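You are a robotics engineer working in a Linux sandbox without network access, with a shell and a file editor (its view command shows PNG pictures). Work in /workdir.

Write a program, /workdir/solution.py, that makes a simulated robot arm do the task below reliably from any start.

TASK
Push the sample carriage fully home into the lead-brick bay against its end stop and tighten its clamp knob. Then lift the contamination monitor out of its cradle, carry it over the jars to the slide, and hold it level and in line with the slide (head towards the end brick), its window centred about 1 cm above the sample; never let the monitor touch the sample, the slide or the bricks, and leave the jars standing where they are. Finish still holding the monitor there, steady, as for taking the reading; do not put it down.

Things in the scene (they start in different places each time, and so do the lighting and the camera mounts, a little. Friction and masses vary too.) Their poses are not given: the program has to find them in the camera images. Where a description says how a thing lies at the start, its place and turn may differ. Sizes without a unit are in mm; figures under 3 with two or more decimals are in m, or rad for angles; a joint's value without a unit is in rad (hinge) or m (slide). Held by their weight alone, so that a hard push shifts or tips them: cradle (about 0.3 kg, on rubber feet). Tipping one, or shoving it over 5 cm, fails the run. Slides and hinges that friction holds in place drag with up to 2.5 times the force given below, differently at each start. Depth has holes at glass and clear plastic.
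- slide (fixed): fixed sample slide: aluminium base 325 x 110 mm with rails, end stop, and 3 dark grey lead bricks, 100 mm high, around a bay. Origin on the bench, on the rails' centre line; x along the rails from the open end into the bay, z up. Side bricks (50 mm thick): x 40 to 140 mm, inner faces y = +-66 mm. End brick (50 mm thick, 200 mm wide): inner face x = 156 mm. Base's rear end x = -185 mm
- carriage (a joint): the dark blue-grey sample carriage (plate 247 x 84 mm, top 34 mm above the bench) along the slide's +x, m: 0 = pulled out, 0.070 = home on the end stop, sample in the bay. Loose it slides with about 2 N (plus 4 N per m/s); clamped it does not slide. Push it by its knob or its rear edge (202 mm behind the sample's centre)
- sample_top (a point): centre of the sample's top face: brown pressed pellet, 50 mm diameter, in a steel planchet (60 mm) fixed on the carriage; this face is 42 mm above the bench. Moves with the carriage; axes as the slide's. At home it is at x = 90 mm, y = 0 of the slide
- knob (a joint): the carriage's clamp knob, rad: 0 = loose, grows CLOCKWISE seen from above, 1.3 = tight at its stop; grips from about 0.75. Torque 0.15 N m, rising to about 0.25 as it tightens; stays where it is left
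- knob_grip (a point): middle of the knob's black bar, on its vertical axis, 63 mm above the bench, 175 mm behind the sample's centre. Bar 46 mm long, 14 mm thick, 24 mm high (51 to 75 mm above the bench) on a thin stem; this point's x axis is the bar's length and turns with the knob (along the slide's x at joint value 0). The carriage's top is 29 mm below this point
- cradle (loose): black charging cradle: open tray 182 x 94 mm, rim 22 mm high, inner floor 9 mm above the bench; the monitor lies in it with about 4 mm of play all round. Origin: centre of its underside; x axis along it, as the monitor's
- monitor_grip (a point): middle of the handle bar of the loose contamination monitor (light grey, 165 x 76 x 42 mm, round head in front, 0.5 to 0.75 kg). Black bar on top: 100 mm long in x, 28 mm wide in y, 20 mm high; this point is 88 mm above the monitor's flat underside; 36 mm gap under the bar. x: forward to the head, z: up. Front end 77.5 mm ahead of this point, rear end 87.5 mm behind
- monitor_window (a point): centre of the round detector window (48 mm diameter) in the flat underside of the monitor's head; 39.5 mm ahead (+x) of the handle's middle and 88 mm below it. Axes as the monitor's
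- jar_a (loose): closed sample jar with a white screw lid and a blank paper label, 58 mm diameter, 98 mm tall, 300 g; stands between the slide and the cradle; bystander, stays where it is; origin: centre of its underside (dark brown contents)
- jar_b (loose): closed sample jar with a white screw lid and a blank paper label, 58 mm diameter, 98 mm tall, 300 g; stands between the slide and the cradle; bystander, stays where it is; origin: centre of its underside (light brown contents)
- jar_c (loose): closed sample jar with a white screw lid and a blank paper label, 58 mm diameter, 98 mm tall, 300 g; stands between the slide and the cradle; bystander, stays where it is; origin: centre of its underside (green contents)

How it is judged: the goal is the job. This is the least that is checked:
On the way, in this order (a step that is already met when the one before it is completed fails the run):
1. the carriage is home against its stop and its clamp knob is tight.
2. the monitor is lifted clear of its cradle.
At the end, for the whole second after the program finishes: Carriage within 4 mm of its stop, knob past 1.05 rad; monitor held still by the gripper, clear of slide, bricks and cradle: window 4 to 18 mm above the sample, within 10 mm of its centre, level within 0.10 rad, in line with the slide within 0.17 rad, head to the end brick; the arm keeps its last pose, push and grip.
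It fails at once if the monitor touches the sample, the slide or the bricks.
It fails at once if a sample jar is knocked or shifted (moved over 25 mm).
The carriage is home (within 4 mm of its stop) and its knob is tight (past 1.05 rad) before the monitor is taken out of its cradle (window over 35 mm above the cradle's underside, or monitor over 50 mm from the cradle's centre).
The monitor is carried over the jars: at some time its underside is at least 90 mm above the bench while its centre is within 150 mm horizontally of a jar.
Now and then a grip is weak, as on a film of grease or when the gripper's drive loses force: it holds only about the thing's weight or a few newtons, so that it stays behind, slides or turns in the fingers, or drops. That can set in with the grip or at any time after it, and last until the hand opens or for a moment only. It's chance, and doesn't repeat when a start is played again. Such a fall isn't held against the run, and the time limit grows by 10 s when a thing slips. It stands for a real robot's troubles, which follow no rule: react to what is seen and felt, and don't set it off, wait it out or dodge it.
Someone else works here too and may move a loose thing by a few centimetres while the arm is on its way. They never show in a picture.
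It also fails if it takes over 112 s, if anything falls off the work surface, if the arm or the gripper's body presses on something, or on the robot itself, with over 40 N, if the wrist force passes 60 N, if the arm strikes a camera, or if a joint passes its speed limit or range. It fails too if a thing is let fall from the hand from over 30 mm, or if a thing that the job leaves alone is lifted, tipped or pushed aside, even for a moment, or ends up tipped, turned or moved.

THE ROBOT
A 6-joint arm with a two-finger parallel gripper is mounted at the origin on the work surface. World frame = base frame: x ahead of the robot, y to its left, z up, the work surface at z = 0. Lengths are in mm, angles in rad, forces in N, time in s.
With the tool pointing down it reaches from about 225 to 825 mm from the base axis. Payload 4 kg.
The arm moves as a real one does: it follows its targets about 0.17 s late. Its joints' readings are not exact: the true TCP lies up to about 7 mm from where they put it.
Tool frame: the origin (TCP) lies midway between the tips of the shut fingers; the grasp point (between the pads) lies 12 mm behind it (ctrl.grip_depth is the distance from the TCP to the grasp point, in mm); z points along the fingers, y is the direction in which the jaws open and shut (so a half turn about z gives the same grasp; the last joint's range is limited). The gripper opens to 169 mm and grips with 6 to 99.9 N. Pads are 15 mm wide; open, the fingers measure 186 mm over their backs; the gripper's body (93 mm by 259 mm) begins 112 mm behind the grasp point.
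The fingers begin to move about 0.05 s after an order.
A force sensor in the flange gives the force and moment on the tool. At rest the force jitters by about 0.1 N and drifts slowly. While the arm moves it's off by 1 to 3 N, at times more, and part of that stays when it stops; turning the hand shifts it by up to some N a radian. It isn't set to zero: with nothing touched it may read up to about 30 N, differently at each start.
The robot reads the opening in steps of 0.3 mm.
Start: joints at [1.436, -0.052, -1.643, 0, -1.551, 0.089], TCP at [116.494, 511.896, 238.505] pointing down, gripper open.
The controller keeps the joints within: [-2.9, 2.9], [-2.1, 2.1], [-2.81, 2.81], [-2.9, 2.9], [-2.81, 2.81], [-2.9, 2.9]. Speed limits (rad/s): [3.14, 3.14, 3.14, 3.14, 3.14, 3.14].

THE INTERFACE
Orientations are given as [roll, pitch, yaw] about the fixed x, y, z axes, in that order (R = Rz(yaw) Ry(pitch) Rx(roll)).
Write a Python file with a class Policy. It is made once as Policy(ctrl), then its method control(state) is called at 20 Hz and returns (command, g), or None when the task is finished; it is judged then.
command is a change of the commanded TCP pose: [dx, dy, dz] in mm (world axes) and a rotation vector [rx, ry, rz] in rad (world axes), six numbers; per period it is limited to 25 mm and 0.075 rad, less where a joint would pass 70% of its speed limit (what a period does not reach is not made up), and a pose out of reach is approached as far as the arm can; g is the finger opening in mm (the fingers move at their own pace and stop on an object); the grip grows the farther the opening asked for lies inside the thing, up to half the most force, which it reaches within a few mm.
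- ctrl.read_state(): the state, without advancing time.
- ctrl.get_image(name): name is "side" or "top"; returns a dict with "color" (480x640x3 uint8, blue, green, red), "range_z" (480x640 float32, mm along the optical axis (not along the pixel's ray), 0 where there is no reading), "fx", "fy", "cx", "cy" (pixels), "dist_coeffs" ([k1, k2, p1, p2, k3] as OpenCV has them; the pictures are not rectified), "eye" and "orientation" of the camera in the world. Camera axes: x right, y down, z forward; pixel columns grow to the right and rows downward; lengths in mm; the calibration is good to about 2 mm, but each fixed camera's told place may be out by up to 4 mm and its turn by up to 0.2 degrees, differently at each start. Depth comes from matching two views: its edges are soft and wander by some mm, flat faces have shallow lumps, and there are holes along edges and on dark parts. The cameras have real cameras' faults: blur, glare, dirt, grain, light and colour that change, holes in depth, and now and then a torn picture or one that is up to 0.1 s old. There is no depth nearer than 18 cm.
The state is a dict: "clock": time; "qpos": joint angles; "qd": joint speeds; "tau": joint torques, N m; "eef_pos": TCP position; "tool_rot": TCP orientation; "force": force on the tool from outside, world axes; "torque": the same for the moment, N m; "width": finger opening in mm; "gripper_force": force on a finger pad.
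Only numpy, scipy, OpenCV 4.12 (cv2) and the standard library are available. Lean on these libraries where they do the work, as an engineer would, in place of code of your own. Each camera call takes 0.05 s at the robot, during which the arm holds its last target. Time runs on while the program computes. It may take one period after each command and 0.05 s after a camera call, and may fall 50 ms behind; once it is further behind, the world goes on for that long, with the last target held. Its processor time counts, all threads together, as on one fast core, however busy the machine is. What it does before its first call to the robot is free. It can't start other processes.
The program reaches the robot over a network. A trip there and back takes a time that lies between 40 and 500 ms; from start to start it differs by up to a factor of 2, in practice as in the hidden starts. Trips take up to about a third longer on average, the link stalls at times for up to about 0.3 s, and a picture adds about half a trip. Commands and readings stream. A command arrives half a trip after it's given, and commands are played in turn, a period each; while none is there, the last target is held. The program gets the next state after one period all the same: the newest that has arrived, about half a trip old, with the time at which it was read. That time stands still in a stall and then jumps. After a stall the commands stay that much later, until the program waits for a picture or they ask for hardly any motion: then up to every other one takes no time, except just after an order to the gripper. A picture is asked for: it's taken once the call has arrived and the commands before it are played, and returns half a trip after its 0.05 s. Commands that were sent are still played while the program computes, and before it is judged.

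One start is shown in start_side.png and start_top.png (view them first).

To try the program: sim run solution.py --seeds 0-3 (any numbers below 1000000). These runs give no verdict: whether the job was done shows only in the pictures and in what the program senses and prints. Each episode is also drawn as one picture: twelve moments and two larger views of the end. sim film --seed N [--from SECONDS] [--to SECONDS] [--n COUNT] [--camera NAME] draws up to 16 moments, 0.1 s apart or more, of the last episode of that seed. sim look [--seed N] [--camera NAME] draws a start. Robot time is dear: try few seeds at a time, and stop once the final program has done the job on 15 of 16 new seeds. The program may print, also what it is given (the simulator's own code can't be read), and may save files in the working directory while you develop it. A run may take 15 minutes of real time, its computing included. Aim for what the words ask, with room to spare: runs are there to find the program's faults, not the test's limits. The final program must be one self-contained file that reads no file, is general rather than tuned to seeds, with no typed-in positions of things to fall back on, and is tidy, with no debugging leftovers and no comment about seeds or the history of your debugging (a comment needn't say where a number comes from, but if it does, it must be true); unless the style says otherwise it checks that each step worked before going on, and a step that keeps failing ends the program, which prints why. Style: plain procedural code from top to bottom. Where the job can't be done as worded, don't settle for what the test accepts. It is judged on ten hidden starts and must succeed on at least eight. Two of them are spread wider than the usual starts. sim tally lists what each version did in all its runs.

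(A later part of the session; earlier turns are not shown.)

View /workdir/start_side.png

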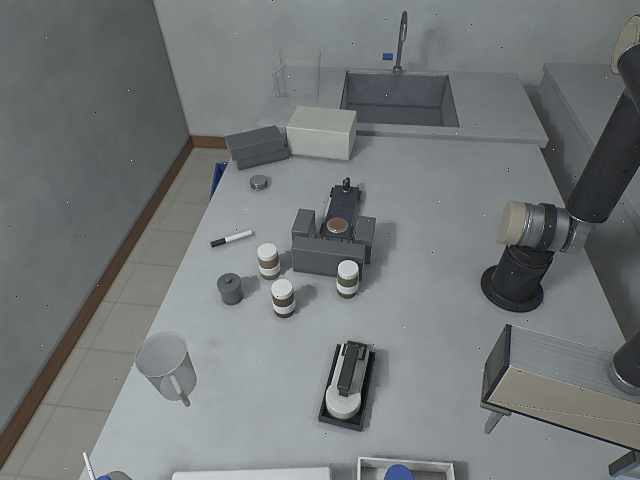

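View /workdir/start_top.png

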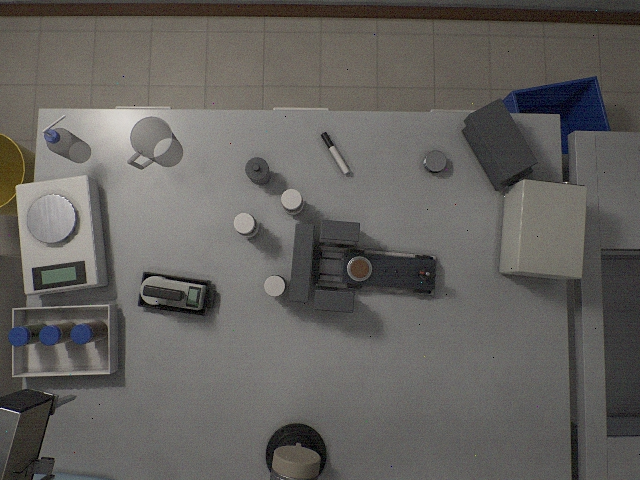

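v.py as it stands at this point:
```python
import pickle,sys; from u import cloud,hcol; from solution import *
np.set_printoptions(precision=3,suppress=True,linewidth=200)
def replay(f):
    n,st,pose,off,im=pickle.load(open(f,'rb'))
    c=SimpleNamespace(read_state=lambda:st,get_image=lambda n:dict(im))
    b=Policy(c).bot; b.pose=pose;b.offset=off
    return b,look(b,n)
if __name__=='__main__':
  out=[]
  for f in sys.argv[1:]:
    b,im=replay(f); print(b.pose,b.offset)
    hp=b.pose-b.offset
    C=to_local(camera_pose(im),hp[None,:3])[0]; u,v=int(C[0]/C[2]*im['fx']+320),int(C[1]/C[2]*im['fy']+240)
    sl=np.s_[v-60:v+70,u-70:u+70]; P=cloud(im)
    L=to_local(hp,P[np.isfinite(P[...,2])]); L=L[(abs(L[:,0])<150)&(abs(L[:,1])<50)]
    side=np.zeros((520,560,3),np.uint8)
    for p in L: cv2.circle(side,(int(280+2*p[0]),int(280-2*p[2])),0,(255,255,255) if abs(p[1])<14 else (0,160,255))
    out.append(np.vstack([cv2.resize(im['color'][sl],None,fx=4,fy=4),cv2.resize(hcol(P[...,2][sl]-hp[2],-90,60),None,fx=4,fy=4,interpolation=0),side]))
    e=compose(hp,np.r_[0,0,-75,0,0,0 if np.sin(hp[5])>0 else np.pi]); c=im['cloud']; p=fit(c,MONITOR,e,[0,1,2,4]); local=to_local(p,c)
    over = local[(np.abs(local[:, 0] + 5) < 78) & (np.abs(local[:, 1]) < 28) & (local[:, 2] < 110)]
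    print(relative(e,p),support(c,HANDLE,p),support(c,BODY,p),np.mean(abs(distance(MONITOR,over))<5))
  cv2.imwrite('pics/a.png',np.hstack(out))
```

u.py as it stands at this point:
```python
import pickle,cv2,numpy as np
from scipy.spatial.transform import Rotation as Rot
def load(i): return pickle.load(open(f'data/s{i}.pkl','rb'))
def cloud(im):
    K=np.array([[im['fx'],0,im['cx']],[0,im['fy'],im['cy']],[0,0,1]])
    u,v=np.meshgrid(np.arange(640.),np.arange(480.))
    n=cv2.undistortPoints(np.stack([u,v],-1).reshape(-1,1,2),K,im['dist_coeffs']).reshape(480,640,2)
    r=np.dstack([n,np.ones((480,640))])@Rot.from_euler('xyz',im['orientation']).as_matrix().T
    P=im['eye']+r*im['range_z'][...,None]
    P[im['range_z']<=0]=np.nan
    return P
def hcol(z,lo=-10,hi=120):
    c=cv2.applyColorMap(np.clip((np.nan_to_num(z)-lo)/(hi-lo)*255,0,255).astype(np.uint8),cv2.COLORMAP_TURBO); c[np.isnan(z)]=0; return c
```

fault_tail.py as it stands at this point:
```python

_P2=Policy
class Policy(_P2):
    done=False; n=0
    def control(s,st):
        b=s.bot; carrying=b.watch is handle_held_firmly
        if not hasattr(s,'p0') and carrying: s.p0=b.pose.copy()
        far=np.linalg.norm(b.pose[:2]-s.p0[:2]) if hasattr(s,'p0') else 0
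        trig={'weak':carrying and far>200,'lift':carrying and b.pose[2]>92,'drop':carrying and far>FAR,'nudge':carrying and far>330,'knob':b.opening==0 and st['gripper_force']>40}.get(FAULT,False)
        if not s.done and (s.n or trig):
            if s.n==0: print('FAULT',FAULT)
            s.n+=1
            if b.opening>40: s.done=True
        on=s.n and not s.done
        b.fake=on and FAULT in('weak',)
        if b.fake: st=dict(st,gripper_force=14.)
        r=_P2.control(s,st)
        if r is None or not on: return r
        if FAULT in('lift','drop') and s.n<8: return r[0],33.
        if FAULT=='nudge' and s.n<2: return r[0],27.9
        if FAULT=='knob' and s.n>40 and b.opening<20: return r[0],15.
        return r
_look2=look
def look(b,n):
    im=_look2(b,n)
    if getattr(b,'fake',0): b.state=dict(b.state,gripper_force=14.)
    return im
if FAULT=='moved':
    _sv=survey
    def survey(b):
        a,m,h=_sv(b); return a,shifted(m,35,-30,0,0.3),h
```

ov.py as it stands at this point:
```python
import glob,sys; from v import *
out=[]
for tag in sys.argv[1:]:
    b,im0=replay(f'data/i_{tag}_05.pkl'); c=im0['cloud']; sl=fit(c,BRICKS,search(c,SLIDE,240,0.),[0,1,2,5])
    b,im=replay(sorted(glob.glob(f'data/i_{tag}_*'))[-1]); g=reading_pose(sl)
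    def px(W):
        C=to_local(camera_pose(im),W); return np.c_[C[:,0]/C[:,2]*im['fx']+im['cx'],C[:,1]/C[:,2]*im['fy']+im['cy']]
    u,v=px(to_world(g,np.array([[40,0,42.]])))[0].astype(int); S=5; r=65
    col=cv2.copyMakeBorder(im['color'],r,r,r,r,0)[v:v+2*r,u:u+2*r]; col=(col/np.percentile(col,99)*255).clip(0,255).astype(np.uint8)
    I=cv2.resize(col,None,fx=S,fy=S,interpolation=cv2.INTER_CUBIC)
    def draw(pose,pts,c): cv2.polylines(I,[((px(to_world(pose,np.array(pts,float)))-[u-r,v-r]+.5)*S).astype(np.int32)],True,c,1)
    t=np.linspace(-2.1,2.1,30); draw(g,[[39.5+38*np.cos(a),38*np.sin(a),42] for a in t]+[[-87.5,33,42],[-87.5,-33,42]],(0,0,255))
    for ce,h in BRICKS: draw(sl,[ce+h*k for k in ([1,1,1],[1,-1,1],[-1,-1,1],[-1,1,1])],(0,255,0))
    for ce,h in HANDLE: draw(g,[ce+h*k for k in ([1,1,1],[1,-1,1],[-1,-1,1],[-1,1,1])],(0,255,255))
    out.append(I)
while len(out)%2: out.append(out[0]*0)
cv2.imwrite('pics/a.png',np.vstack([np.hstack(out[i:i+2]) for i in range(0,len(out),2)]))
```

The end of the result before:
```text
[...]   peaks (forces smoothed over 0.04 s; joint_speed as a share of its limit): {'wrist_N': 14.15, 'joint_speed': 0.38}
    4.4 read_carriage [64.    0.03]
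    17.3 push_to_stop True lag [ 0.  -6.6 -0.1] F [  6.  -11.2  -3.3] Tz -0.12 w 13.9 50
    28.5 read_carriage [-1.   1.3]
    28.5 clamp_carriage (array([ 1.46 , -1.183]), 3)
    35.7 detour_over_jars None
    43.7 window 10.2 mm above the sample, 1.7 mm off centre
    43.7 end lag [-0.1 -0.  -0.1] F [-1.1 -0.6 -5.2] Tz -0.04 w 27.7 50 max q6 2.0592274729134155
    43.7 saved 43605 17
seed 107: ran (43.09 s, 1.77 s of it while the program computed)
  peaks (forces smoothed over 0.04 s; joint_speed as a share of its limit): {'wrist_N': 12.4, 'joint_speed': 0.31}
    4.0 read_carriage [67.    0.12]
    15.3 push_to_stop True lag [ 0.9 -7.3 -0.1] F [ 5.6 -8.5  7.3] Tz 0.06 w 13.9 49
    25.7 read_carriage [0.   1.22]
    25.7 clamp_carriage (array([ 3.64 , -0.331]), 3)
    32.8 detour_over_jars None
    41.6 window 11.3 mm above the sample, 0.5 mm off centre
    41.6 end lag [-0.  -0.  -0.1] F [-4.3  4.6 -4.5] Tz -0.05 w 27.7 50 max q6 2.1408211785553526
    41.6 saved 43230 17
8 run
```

```bash
cd /workdir; sed -i "s/trig={'weak'/trig={'weakbay':carrying and far>200 and b.pose[2]<150,'weaklift':carrying and b.pose[2]>88,'weak'/; s/FAULT in('weak',)/FAULT.startswith('weak')/; s/if FAULT=='nudge' and s.n<2: return r\[0\],27.9/if FAULT=='nudge' and s.n<2: return r[0],28.6/; s/'nudge':carrying and far>330/'nudge':carrying and b.pose[2]>205/" fault_tail.py
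mk(){ (cat solution.py dev_tail.py; echo "FAULT='$1'; FAR=${2:-60}"; cat fault_tail.py) > f_$1.py; }; mk weakbay; mk weaklift; mk nudge; rm data/[ri]_*
for a in "weakbay 21" "weaklift 22" "nudge 23"; do set -- $a; sim run f_$1.py --seeds $2 | awk '/^seed|peaks/{print} /FAULT/{p=1} p' | grep -v -e rise_to -e detour -e saved; done
```

```text
seed 21: ran (65.23 s, 2.61 s of it while the program computed)
  peaks (forces smoothed over 0.04 s; joint_speed as a share of its limit): {'wrist_N': 14.4, 'joint_speed': 0.53}
    39.1 FAULT weakbay
    39.8 the hold on the monitor is weak or has slipped
    43.2 see_in_hand (array([-2.384, -2.631, -2.448,  0.   ,  0.006,  0.   ]), array([397.053, 147.103, 132.552]))
    46.1 set_down None lag [-0.3 -0.   2.1] F [ 1.   0.6 -5. ] Tz 0.03 w 27.7 14
    47.2 set_fingers None lag [0.2 0.2 0.2] F [-0.3 -0.1  0.1] Tz 0.0 w 69.9 0
    48.9 find_monitor [395.354 149.194  -0.294  -0.      0.      1.357]
    50.6 find_monitor [394.633 148.686  -0.573  -0.     -0.      1.344]
    52.2 find_monitor [394.162 148.588  -0.214  -0.      0.      1.321]
    53.4 set_fingers None lag [-0.9  0.1 -0.2] F [0.1 0.4 2.3] Tz 0.01 w 27.7 50
    53.8 grip_monitor [394.633 148.686  -0.573  -0.     -0.      1.344] lag [ 0.  -0.  -0.2] F [-0.2  0.1  2.7] Tz 0.03 w 27.7 50
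    56.8 see_in_hand (array([ 0.627, -0.157, -0.435,  0.   , -0.002,  0.   ]), array([394.927, 149.261, 134.565]))
    59.2 see_in_hand (array([-0.97 , -0.893,  0.691, -0.   ,  0.006, -0.   ]), array([600.261, 228.076, 135.691]))
    59.7 see_in_hand (array([-0.273, -0.406, -0.102, -0.   ,  0.002, -0.   ]), array([599.929, 228.858, 134.898]))
    62.9 see_in_hand (array([ 0.112, -0.313,  1.035,  0.   ,  0.005,  0.   ]), array([599.411, 229.997,  52.834]))
    63.3 see_in_hand (array([-0.28 , -0.495,  1.427, -0.   ,  0.027, -0.   ]), array([599.508, 229.577,  53.226]))
    63.7 window 11.0 mm above the sample, 0.6 mm off centre
    63.7 end lag [-0.1  0.1 -0.1] F [ 0.3 -0.1 -4.9] Tz 0.01 w 27.7 50 max q6 1.6561480460712477
seed 21 drawn, picture: /workdir/pics/film_46_21.png
seed 21 drawn, picture: /workdir/pics/film_46_21.png
1 run
seed 22: ran (57.49 s, 2.73 s of it while the program computed)
  peaks (forces smoothed over 0.04 s; joint_speed as a share of its limit): {'wrist_N': 18.52, 'joint_speed': 0.5}
    33.4 FAULT weaklift
    34.2 the hold on the monitor is weak or has slipped
    35.0 see_in_hand (array([-0.721, -0.463, -0.495,  0.   ,  0.019,  0.   ]), array([623.531, 292.091,  13.443]))
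    35.8 set_down None lag [1.3 0.9 1.8] F [ 2.5  3.7 -7.1] Tz -0.5 w 27.7 14
    36.9 set_fingers None lag [0.2 0.1 1.1] F [3.1 3.3 0.7] Tz -0.5 w 69.9 0
    38.4 find_monitor [623.582 291.743   9.603   0.      0.      1.872]
    39.9 find_monitor [623.452 291.589   9.551   0.      0.      1.869]
    41.5 find_monitor [623.643 291.96    9.812   0.      0.      1.879]
    42.7 set_fingers None lag [-0.2 -0.1 -0.1] F [2.1 3.1 1.1] Tz -0.49 w 27.7 50
    43.1 grip_monitor [623.452 291.589   9.551   0.      0.      1.869] lag [ 0.  -0.  -0.1] F [2.3 3.3 0.8] Tz -0.5 w 27.7 50
    45.9 see_in_hand (array([-1.379, -1.993,  0.381,  0.   ,  0.019,  0.   ]), array([625.762, 290.855, 135.381]))
    49.8 see_in_hand (array([ 4.829,  0.787, -0.734, -0.   , -0.005,  0.   ]), array([ 448.49 , -151.563,  134.266]))
    50.2 see_in_hand (array([ 3.661,  0.911, -0.411,  0.   , -0.006, -0.   ]), array([ 448.445, -152.736,  134.589]))
    53.4 see_in_hand (array([ 5.693, -1.21 , -0.317, -0.   , -0.047,  0.   ]), array([ 451.556, -154.744,   51.766]))
    53.8 see_in_hand (array([ 4.8  , -0.412,  1.427,  0.   , -0.022,  0.   ]), array([ 450.82 , -155.688,   53.51 ]))
    55.2 see_in_hand (array([ 5.543, -0.076,  0.545, -0.   , -0.029,  0.   ]), array([ 448.844, -156.055,   50.364]))
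    55.6 see_in_hand (array([ 4.282, -1.366,  0.476,  0.   , -0.028, -0.   ]), array([ 450.215, -157.227,   50.294]))
    56.0 window 10.2 mm above the sample, 0.3 mm off centre
    56.0 end lag [-0.1 -0.1 -0.1] F [ 3.8  3.2 -5.7] Tz -0.45 w 27.7 50 max q6 2.087999217997431
seed 22 drawn, picture: /workdir/pics/film_47_22.png
seed 22 drawn, picture: /workdir/pics/film_47_22.png
1 run
seed 23: ran (45.24 s, 1.82 s of it while the program computed)
  peaks (forces smoothed over 0.04 s; joint_speed as a share of its limit): {'wrist_N': 21.94, 'joint_speed': 0.42}
    32.4 FAULT nudge
    33.8 see_in_hand (array([ 2.363,  1.02 , -3.003,  0.   , -0.012,  0.   ]), array([ 608.707, -279.71 ,  131.997]))
    35.0 see_in_hand (array([ 1.64 ,  1.055, -2.933,  0.   , -0.015, -0.   ]), array([ 608.26 , -280.28 ,  132.067]))
    39.4 see_in_hand (array([-2.224, -2.17 , -3.646,  0.   , -0.033, -0.   ]), array([534.446, 286.263, 131.354]))
    39.8 see_in_hand (array([-2.721, -1.969, -3.28 ,  0.   , -0.03 , -0.   ]), array([534.151, 285.815, 131.72 ]))
    43.0 see_in_hand (array([-2.642, -1.429, -3.167,  0.   , -0.04 ,  0.   ]), array([532.093, 288.844,  50.882]))
    43.4 see_in_hand (array([-2.615, -1.953, -3.226,  0.   , -0.038, -0.   ]), array([532.612, 288.768,  50.823]))
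    43.8 window 11.1 mm above the sample, 0.4 mm off centre
    43.8 end lag [-0.1 -0.1 -0.1] F [-0.7  0.7 -5.9] Tz -0.03 w 27.7 50 max q6 1.3112181478957112
seed 23 drawn, picture: /workdir/pics/film_48_23.png
seed 23 drawn, picture: /workdir/pics/film_48_23.png
1 run
```

View /workdir/pics/film_46_21.png

```bash
cd /workdir; awk 'length>120' solution.py; sed -n 1,60p solution.py; sim run solution.py --seeds 200-207 | grep -v printed
```

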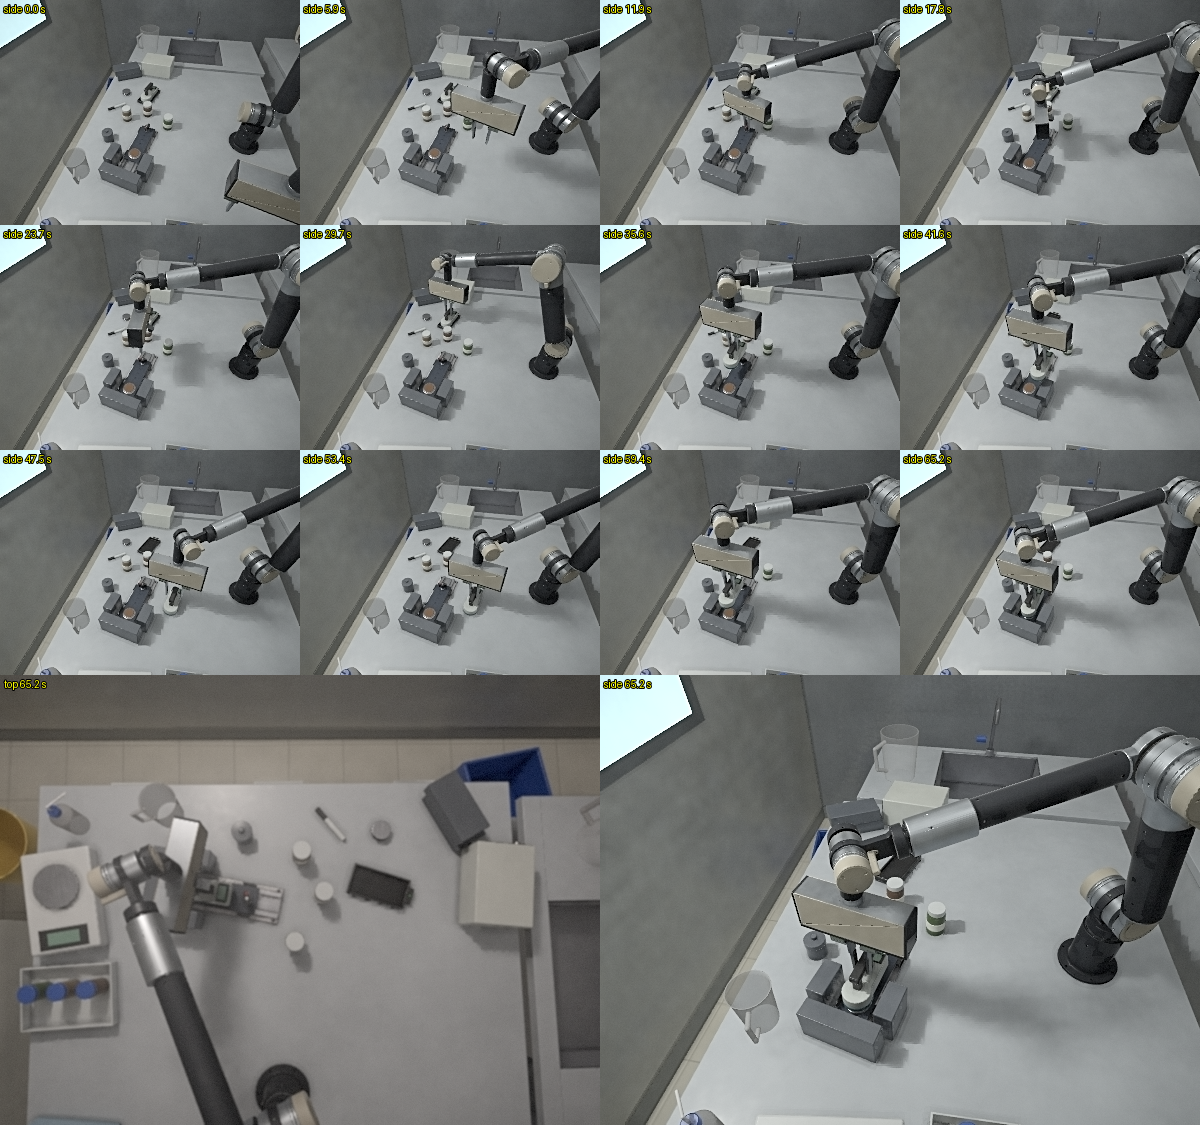

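```text
    return np.dstack([heights < 16, (heights > 22) & (heights < 62), (heights > 80) & (heights < 116)]).astype(np.float32)
"""Push the sample carriage home, clamp it, and hold the contamination monitor over the sample.

Lengths are in mm, angles in rad. A pose is [x, y, z, roll, pitch, yaw]; the hand's pose is
that of the TCP, with roll = pitch = 0 when the fingers point straight down.

The side camera sees under the hand, so its view is the reference: the monitor is placed
relative to the slide as that one camera sees both, and its calibration error cancels.
Steps that take time are generators that yield one command per control period; job() is
the main sequence.
"""
from types import SimpleNamespace

import cv2
import numpy as np
from scipy.optimize import least_squares
from scipy.spatial.transform import Rotation

PERIOD = 0.05
TRIES = 3

SAMPLE_HOME_X = 90.0        # in the slide's frame
SAMPLE_Z = 42.0
KNOB_BEHIND_SAMPLE = 175.0
KNOB_TOP_Z = 75.0
KNOB_TIGHT = 1.3
KNOB_THICKNESS = 14.0
HANDLE_WIDTH = 28.0
WINDOW_X = 39.5             # in the monitor's frame: origin on its underside, below the handle's middle
CRADLE_FLOOR_Z = 9.0
JAR_WIDTH, JAR_HEIGHT = 58.0, 98.0
READING_GAP = 10.5

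KNOB_OPENING = 54.0
HANDLE_OPENING = 70.0
KNOB_TCP_Z = 58.0           # keeps the fingertips above the collar under the knob's bar
HANDLE_TCP = np.array([0.0, 0.0, 75.0])     # in the monitor's frame
CARRY_Z = 135.0             # of the monitor's underside; jars and bricks reach 100
TRAVEL_Z = 170.0            # of the empty hand
FIRM_GRIP = 25.0            # N on a pad
WRIST_AT_RADIAL_YAW = 0.09  # about the last joint's angle when the hand's yaw points away from the base
STOP_TORQUE_RISE = 0.2      # N m over one small turn: the knob is against its stop

AREA = np.array([[100.0, -650.0], [900.0, 650.0]])      # corners of the searched part of the bench
CELL = 5.0
GREEN, RED = 1, 2           # colour channels


class GiveUp(Exception):
    """A step keeps failing."""


class GripAlarm(Exception):
    """The hold on the monitor is in doubt."""


# ---------------------------------------------------------------- geometry

def wrap(angle):
    return (angle + np.pi) % (2 * np.pi) - np.pi

seed 200: ran (45.22 s, 1.84 s of it while the program computed)
  peaks (forces smoothed over 0.04 s; joint_speed as a share of its limit): {'wrist_N': 18.61, 'joint_speed': 0.46}
    carriage 43 mm from home, knob at 0.19 rad
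    carriage home, knob tight
    window 11.0 mm above the sample, 0.5 mm off centre
seed 201: ran (46.58 s, 1.88 s of it while the program computed)
  peaks (forces smoothed over 0.04 s; joint_speed as a share of its limit): {'wrist_N': 10.65, 'joint_speed': 0.53}
    carriage 71 mm from home, knob at 0.26 rad
    carriage home, knob tight
    window 10.5 mm above the sample, 1.6 mm off centre
seed 202: ran (44.82 s, 1.96 s of it while the program computed)
  peaks (forces smoothed over 0.04 s; joint_speed as a share of its limit): {'wrist_N': 18.02, 'joint_speed': 0.27}
    carriage 60 mm from home, knob at 0.18 rad
    carriage home, knob tight
    window 10.3 mm above the sample, 1.4 mm off centre
seed 203: ran (45.22 s, 1.75 s of it while the program computed)
  peaks (forces smoothed over 0.04 s; joint_speed as a share of its limit): {'wrist_N': 18.42, 'joint_speed': 0.46}
    carriage 46 mm from home, knob at 0.10 rad
    carriage home, knob tight
    window 9.7 mm above the sample, 1.1 mm off centre
seed 204: ran (44.13 s, 1.72 s of it while the program computed)
  peaks (forces smoothed over 0.04 s; joint_speed as a share of its limit): {'wrist_N': 12.25, 'joint_speed': 0.53}
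    carriage 63 mm from home, knob at 0.00 rad
    carriage home, knob tight
    window 11.1 mm above the sample, 0.4 mm off centre
seed 205: ran (44.8 s, 1.78 s of it while the program computed)
  peaks (forces smoothed over 0.04 s; joint_speed as a share of its limit): {'wrist_N': 15.26, 'joint_speed': 0.6}
    carriage 45 mm from home, knob at 0.14 rad
    carriage home, knob tight
    window 11.0 mm above the sample, 0.4 mm off centre
seed 206: ran (46.05 s, 1.8 s of it while the program computed)
  peaks (forces smoothed over 0.04 s; joint_speed as a share of its limit): {'wrist_N': 17.51, 'joint_speed': 0.27}
    carriage 68 mm from home, knob at 0.29 rad
    carriage home, knob tight
    window 10.6 mm above the sample, 0.9 mm off centre
seed 207: ran (43.04 s, 1.77 s of it while the program computed)
  peaks (forces smoothed over 0.04 s; joint_speed as a share of its limit): {'wrist_N': 13.51, 'joint_speed': 0.48}
    carriage 54 mm from home, knob at 0.00 rad
    carriage home, knob tight
    window 11.0 mm above the sample, 0.2 mm off centre
seed 200 drawn, picture: /workdir/pics/film_56_200.png
seed 201 drawn, picture: /workdir/pics/film_56_201.png
seed 202 drawn, picture: /workdir/pics/film_56_202.png
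seed 203 drawn, picture: /workdir/pics/film_56_203.png
seed 204 drawn, picture: /workdir/pics/film_56_204.png
seed 205 drawn, picture: /workdir/pics/film_56_205.png
seed 206 drawn, picture: /workdir/pics/film_56_206.png
seed 207 drawn, picture: /workdir/pics/film_56_207.png
8 run
```

```bash
cd /workdir; sim run solution.py --seeds 208-215 | grep -v -e printed -e drawn; python3 - <<'E'
import cv2,glob,numpy as np
T=[]
for s in range(200,216):
    im=cv2.imread(glob.glob(f'pics/film_*_{s}.png')[0]); a=im[:225,:300][40:200,40:260]; a=cv2.resize(a,(330,240)); b=cv2.resize(im[675:,600:][80:400,80:520],(330,240)); c=cv2.resize(im[675:,:600][80:400,80:520],(330,240))
    t=np.hstack([a,b,c]); cv2.putText(t,str(s),(5,20),0,.7,(0,255,255),2); T.append(t)
cv2.imwrite('pics/a.png',np.vstack([np.hstack(T[i:i+2]) for i in range(0,16,2)]))
E
sim tally | tail -30
```

View /workdir/pics/a.png

```text
seed 208: ran (43.16 s, 1.85 s of it while the program computed)
  peaks (forces smoothed over 0.04 s; joint_speed as a share of its limit): {'wrist_N': 11.5, 'joint_speed': 0.26}
    carriage 64 mm from home, knob at 0.19 rad
    carriage home, knob tight
    window 9.8 mm above the sample, 1.4 mm off centre
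seed 209: ran (46.07 s, 1.82 s of it while the program computed)
  peaks (forces smoothed over 0.04 s; joint_speed as a share of its limit): {'wrist_N': 13.12, 'joint_speed': 0.36}
    carriage 61 mm from home, knob at 0.30 rad
    carriage home, knob tight
    window 10.2 mm above the sample, 0.6 mm off centre
seed 210: ran (47.17 s, 1.82 s of it while the program computed)
  peaks (forces smoothed over 0.04 s; joint_speed as a share of its limit): {'wrist_N': 18.61, 'joint_speed': 0.4}
    carriage 43 mm from home, knob at 0.09 rad
    carriage home, knob tight
    window 9.2 mm above the sample, 1.0 mm off centre
seed 211: ran (44.54 s, 1.73 s of it while the program computed)
  peaks (forces smoothed over 0.04 s; joint_speed as a share of its limit): {'wrist_N': 24.78, 'joint_speed': 0.52}
    carriage 51 mm from home, knob at 0.09 rad
    carriage home, knob tight
    window 10.3 mm above the sample, 1.5 mm off centre
seed 212: ran (49.46 s, 1.9 s of it while the program computed)
  peaks (forces smoothed over 0.04 s; joint_speed as a share of its limit): {'wrist_N': 19.83, 'joint_speed': 0.52}
    carriage 52 mm from home, knob at 0.00 rad
    carriage home, knob tight
    window 10.6 mm above the sample, 1.6 mm off centre
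seed 213: ran (52.05 s, 2.43 s of it while the program computed)
  peaks (forces smoothed over 0.04 s; joint_speed as a share of its limit): {'wrist_N': 22.03, 'joint_speed': 0.35}
    carriage 56 mm from home, knob at 0.09 rad
    carriage home, knob tight
    no firm grip on the monitor's handle
    window 11.1 mm above the sample, 1.7 mm off centre
seed 214: ran (46.81 s, 1.54 s of it while the program computed)
  peaks (forces smoothed over 0.04 s; joint_speed as a share of its limit): {'wrist_N': 14.28, 'joint_speed': 0.41}
    carriage 50 mm from home, knob at 0.18 rad
    carriage home, knob tight
    window 10.4 mm above the sample, 1.0 mm off centre
seed 215: ran (44.9 s, 1.77 s of it while the program computed)
  peaks (forces smoothed over 0.04 s; joint_speed as a share of its limit): {'wrist_N': 13.16, 'joint_speed': 0.3}
    carriage 52 mm from home, knob at 0.18 rad
    carriage home, knob tight
    window 10.7 mm above the sample, 0.8 mm off centre
8 run
versions 1-6: 22 runs
version 7, dev.py: 8 runs, on seeds 6-13; peak wrist force 24 N, highest fall 0 mm, largest shift of a thing to be left alone 0 mm
version 8, f_weak.py: 1 runs, on seeds 14; peak wrist force 23 N, highest fall 0 mm, largest shift of a thing to be left alone 0 mm
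version 9, f_lift.py: 1 runs, on seeds 15; peak wrist force 22 N, highest fall 0 mm, largest shift of a thing to be left alone 0 mm
version 10, f_moved.py: 1 runs, on seeds 16; peak wrist force 16 N, highest fall 0 mm, largest shift of a thing to be left alone 0 mm
version 11, f_knob.py: 1 runs, on seeds 17; peak wrist force 16 N, highest fall 0 mm, largest shift of a thing to be left alone 0 mm
version 12, f_drop.py: 2 runs, on seeds 18-19; peak wrist force 22 N, highest fall 20 mm, largest shift of a thing to be left alone 57 mm
version 13, f_nudge.py: 1 runs, on seeds 20; peak wrist force 18 N, highest fall 0 mm, largest shift of a thing to be left alone 0 mm
version 14, dev.py: 8 runs, on seeds 100-107; peak wrist force 25 N, highest fall 0 mm, largest shift of a thing to be left alone 0 mm
version 15, f_weakbay.py: 1 runs, on seeds 21; peak wrist force 14 N, highest fall 1 mm, largest shift of a thing to be left alone 0 mm
version 16, f_weaklift.py: 1 runs, on seeds 22; peak wrist force 18 N, highest fall 0 mm, largest shift of a thing to be left alone 0 mm
version 17, f_nudge.py: 1 runs, on seeds 23; peak wrist force 22 N, highest fall 0 mm, largest shift of a thing to be left alone 0 mm
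version 18, solution.py as it stands: 16 runs, on seeds 200-215; peak wrist force 25 N, highest fall 0 mm, largest shift of a thing to be left alone 0 mm
```

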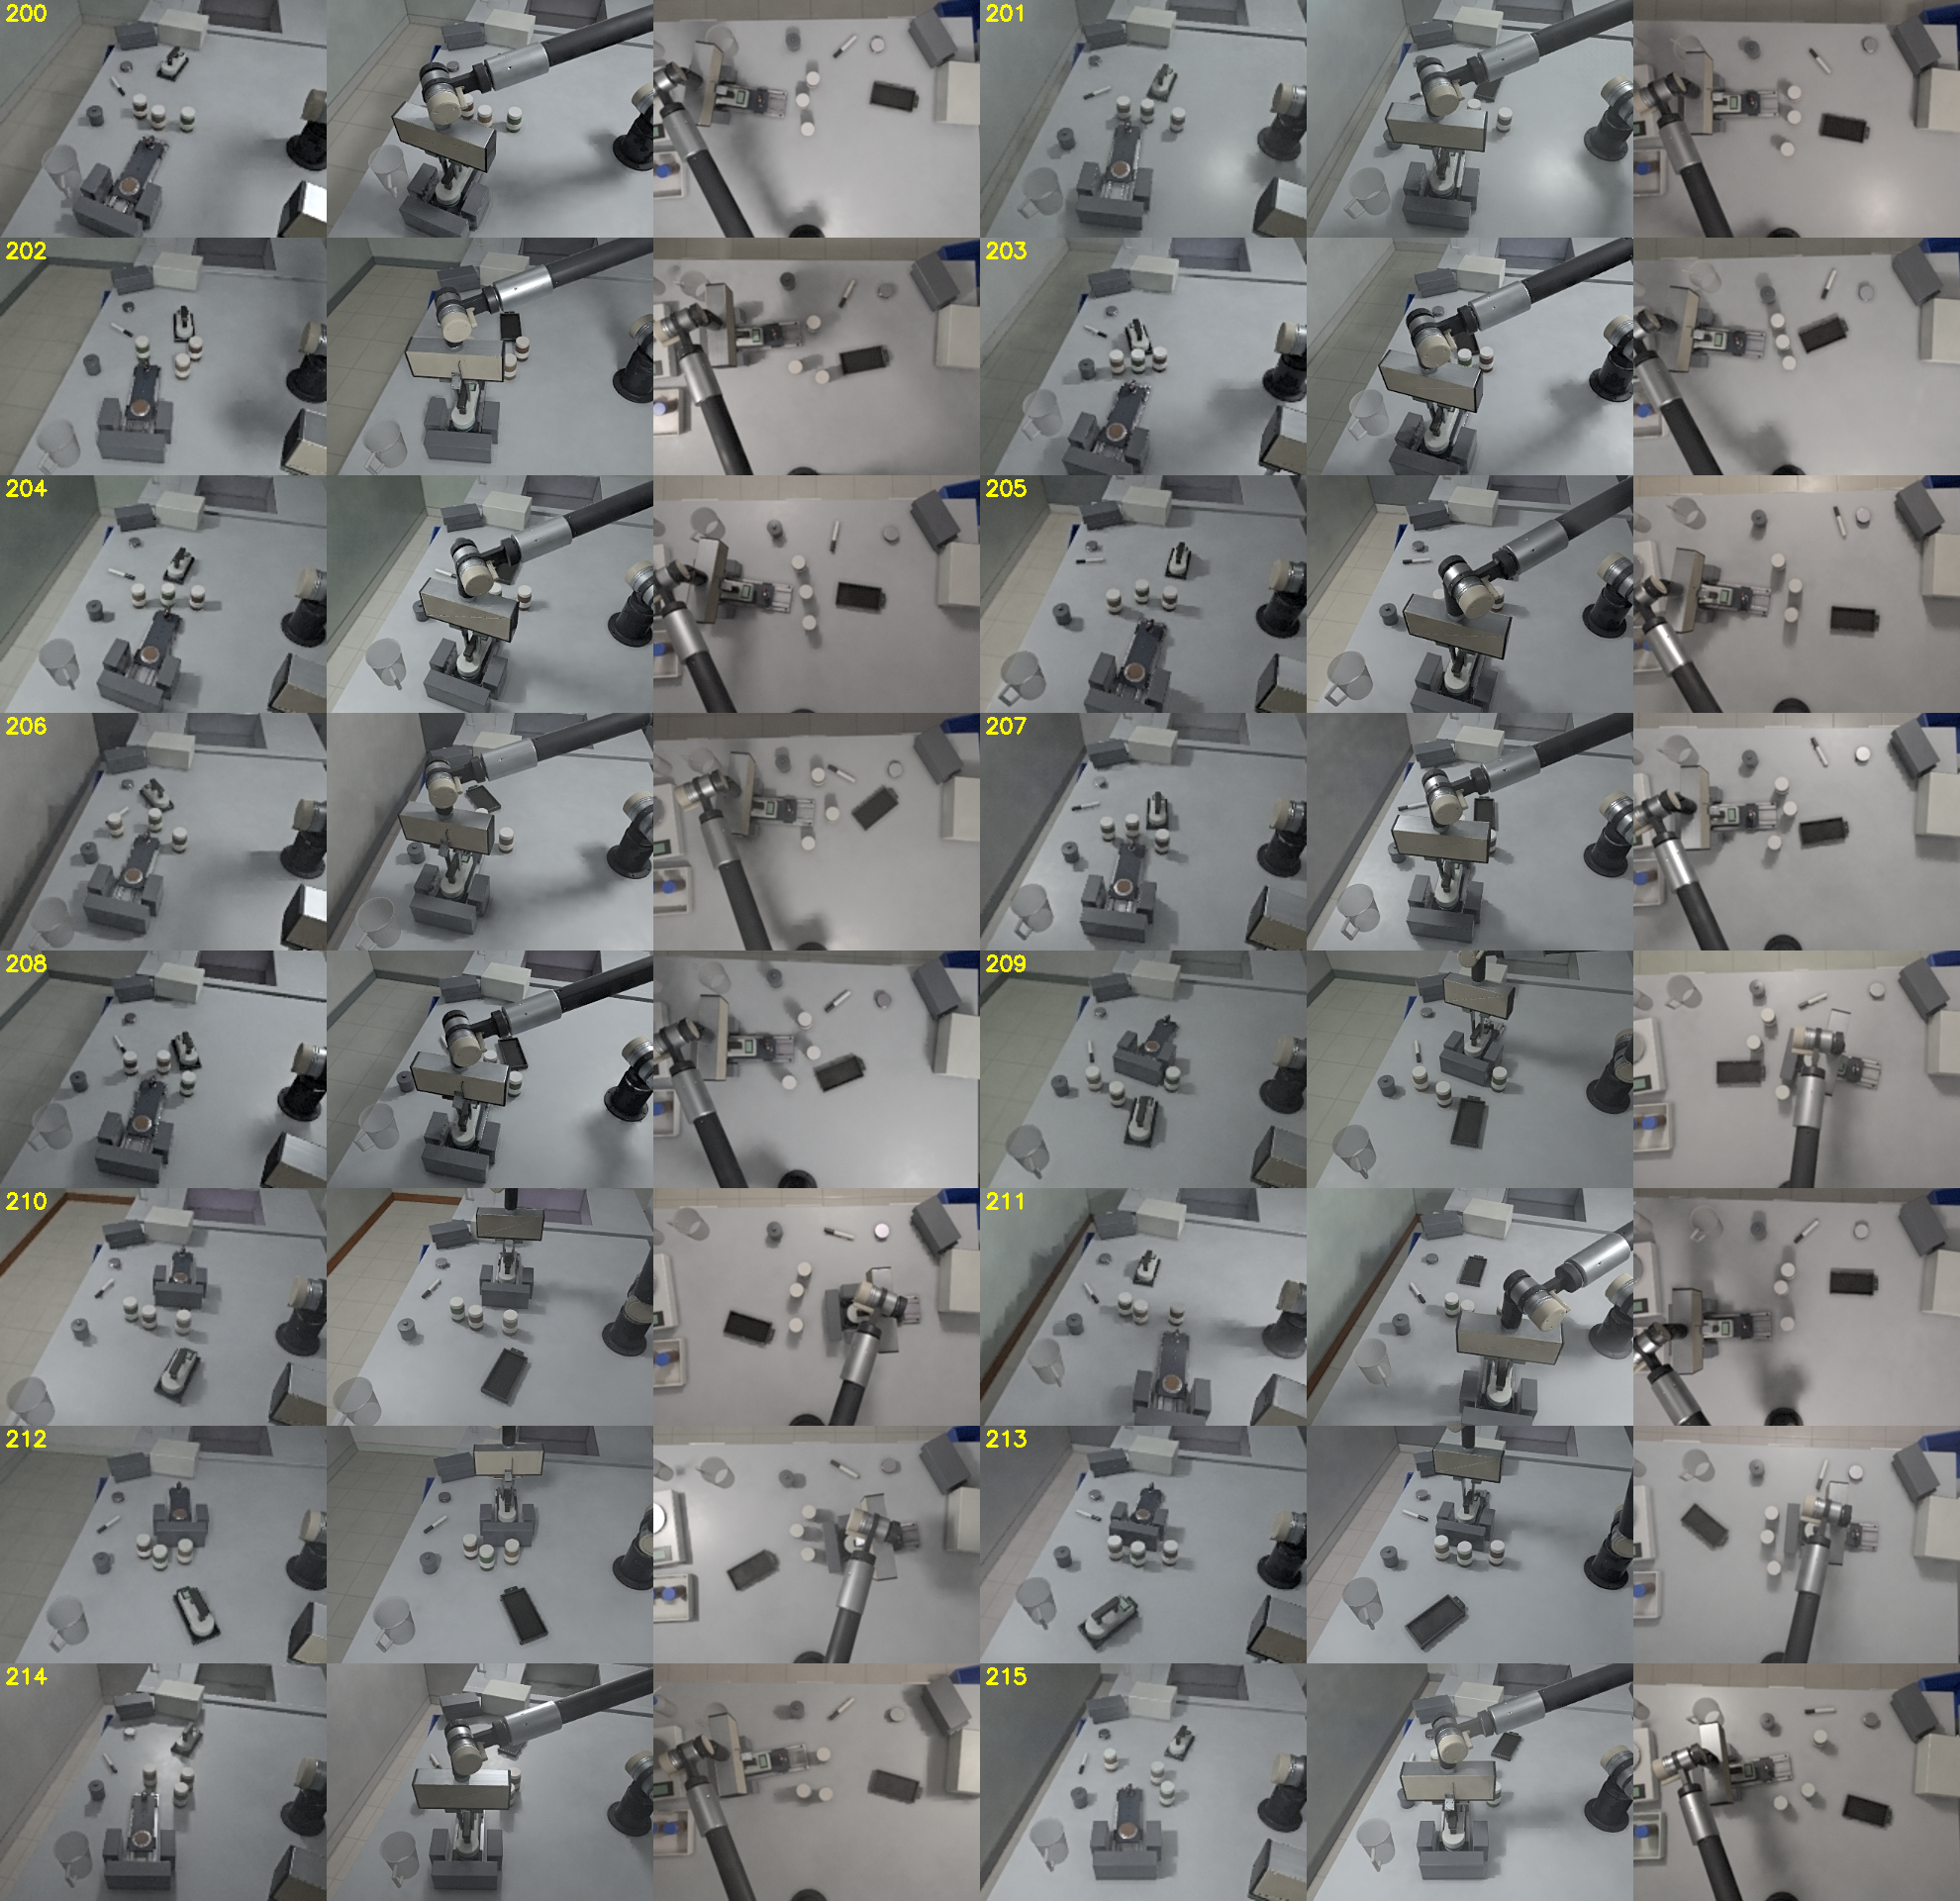

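```bash
cd /workdir; cat > t.py <<'E'
from v import *; from u import load
class C:
    def __init__(s,i): s.d=load(i); s.k=0
    def read_state(s): return s.d['st']
    def get_image(s,n): s.k+=1; return dict(s.d[n][s.k%4])
for i in range(12):
    b=Policy(C(i)).bot; im=look(b,'side'); r=b.rays['side'].reshape(480,640,3)[-1]; 
    out=[]
    for z in (100,30):
        P=im['eye']+r*((z-im['eye'][2])/r[:,2])[:,None]; out.append([round(P[np.abs(P[:,0]-x).argmin(),1]) for x in (400,520,640)])
    print(i,'last visible y at z=100 / z=30:',out)
E
python3 t.py
```

```text
0 last visible y at z=100 / z=30: [[526, 551, 575], [507, 532, 556]]
1 last visible y at z=100 / z=30: [[546, 566, 585], [528, 547, 567]]
2 last visible y at z=100 / z=30: [[529, 552, 576], [508, 531, 554]]
3 last visible y at z=100 / z=30: [[525, 542, 559], [507, 524, 542]]
4 last visible y at z=100 / z=30: [[530, 550, 571], [511, 531, 551]]
5 last visible y at z=100 / z=30: [[541, 565, 590], [522, 547, 571]]
6 last visible y at z=100 / z=30: [[547, 567, 587], [531, 550, 570]]
7 last visible y at z=100 / z=30: [[543, 568, 592], [525, 549, 574]]
8 last visible y at z=100 / z=30: [[514, 536, 559], [495, 517, 539]]
9 last visible y at z=100 / z=30: [[531, 551, 571], [513, 533, 553]]
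10 last visible y at z=100 / z=30: [[552, 570, 588], [536, 554, 573]]
11 last visible y at z=100 / z=30: [[539, 562, 585], [520, 544, 567]]
```

```bash
cd /workdir; rm -rf data __pycache__ f_*.py dev*.py exp*.py fault_tail.py per.py probe.py t.py u.py v.py w.py ov.py log.txt; ls; sim tally | tail -1
```

```text
pics
solution.py
start_side.png
start_top.png
version 18, solution.py as it stands: 16 runs, on seeds 200-215; peak wrist force 25 N, highest fall 0 mm, largest shift of a thing to be left alone 0 mm
```

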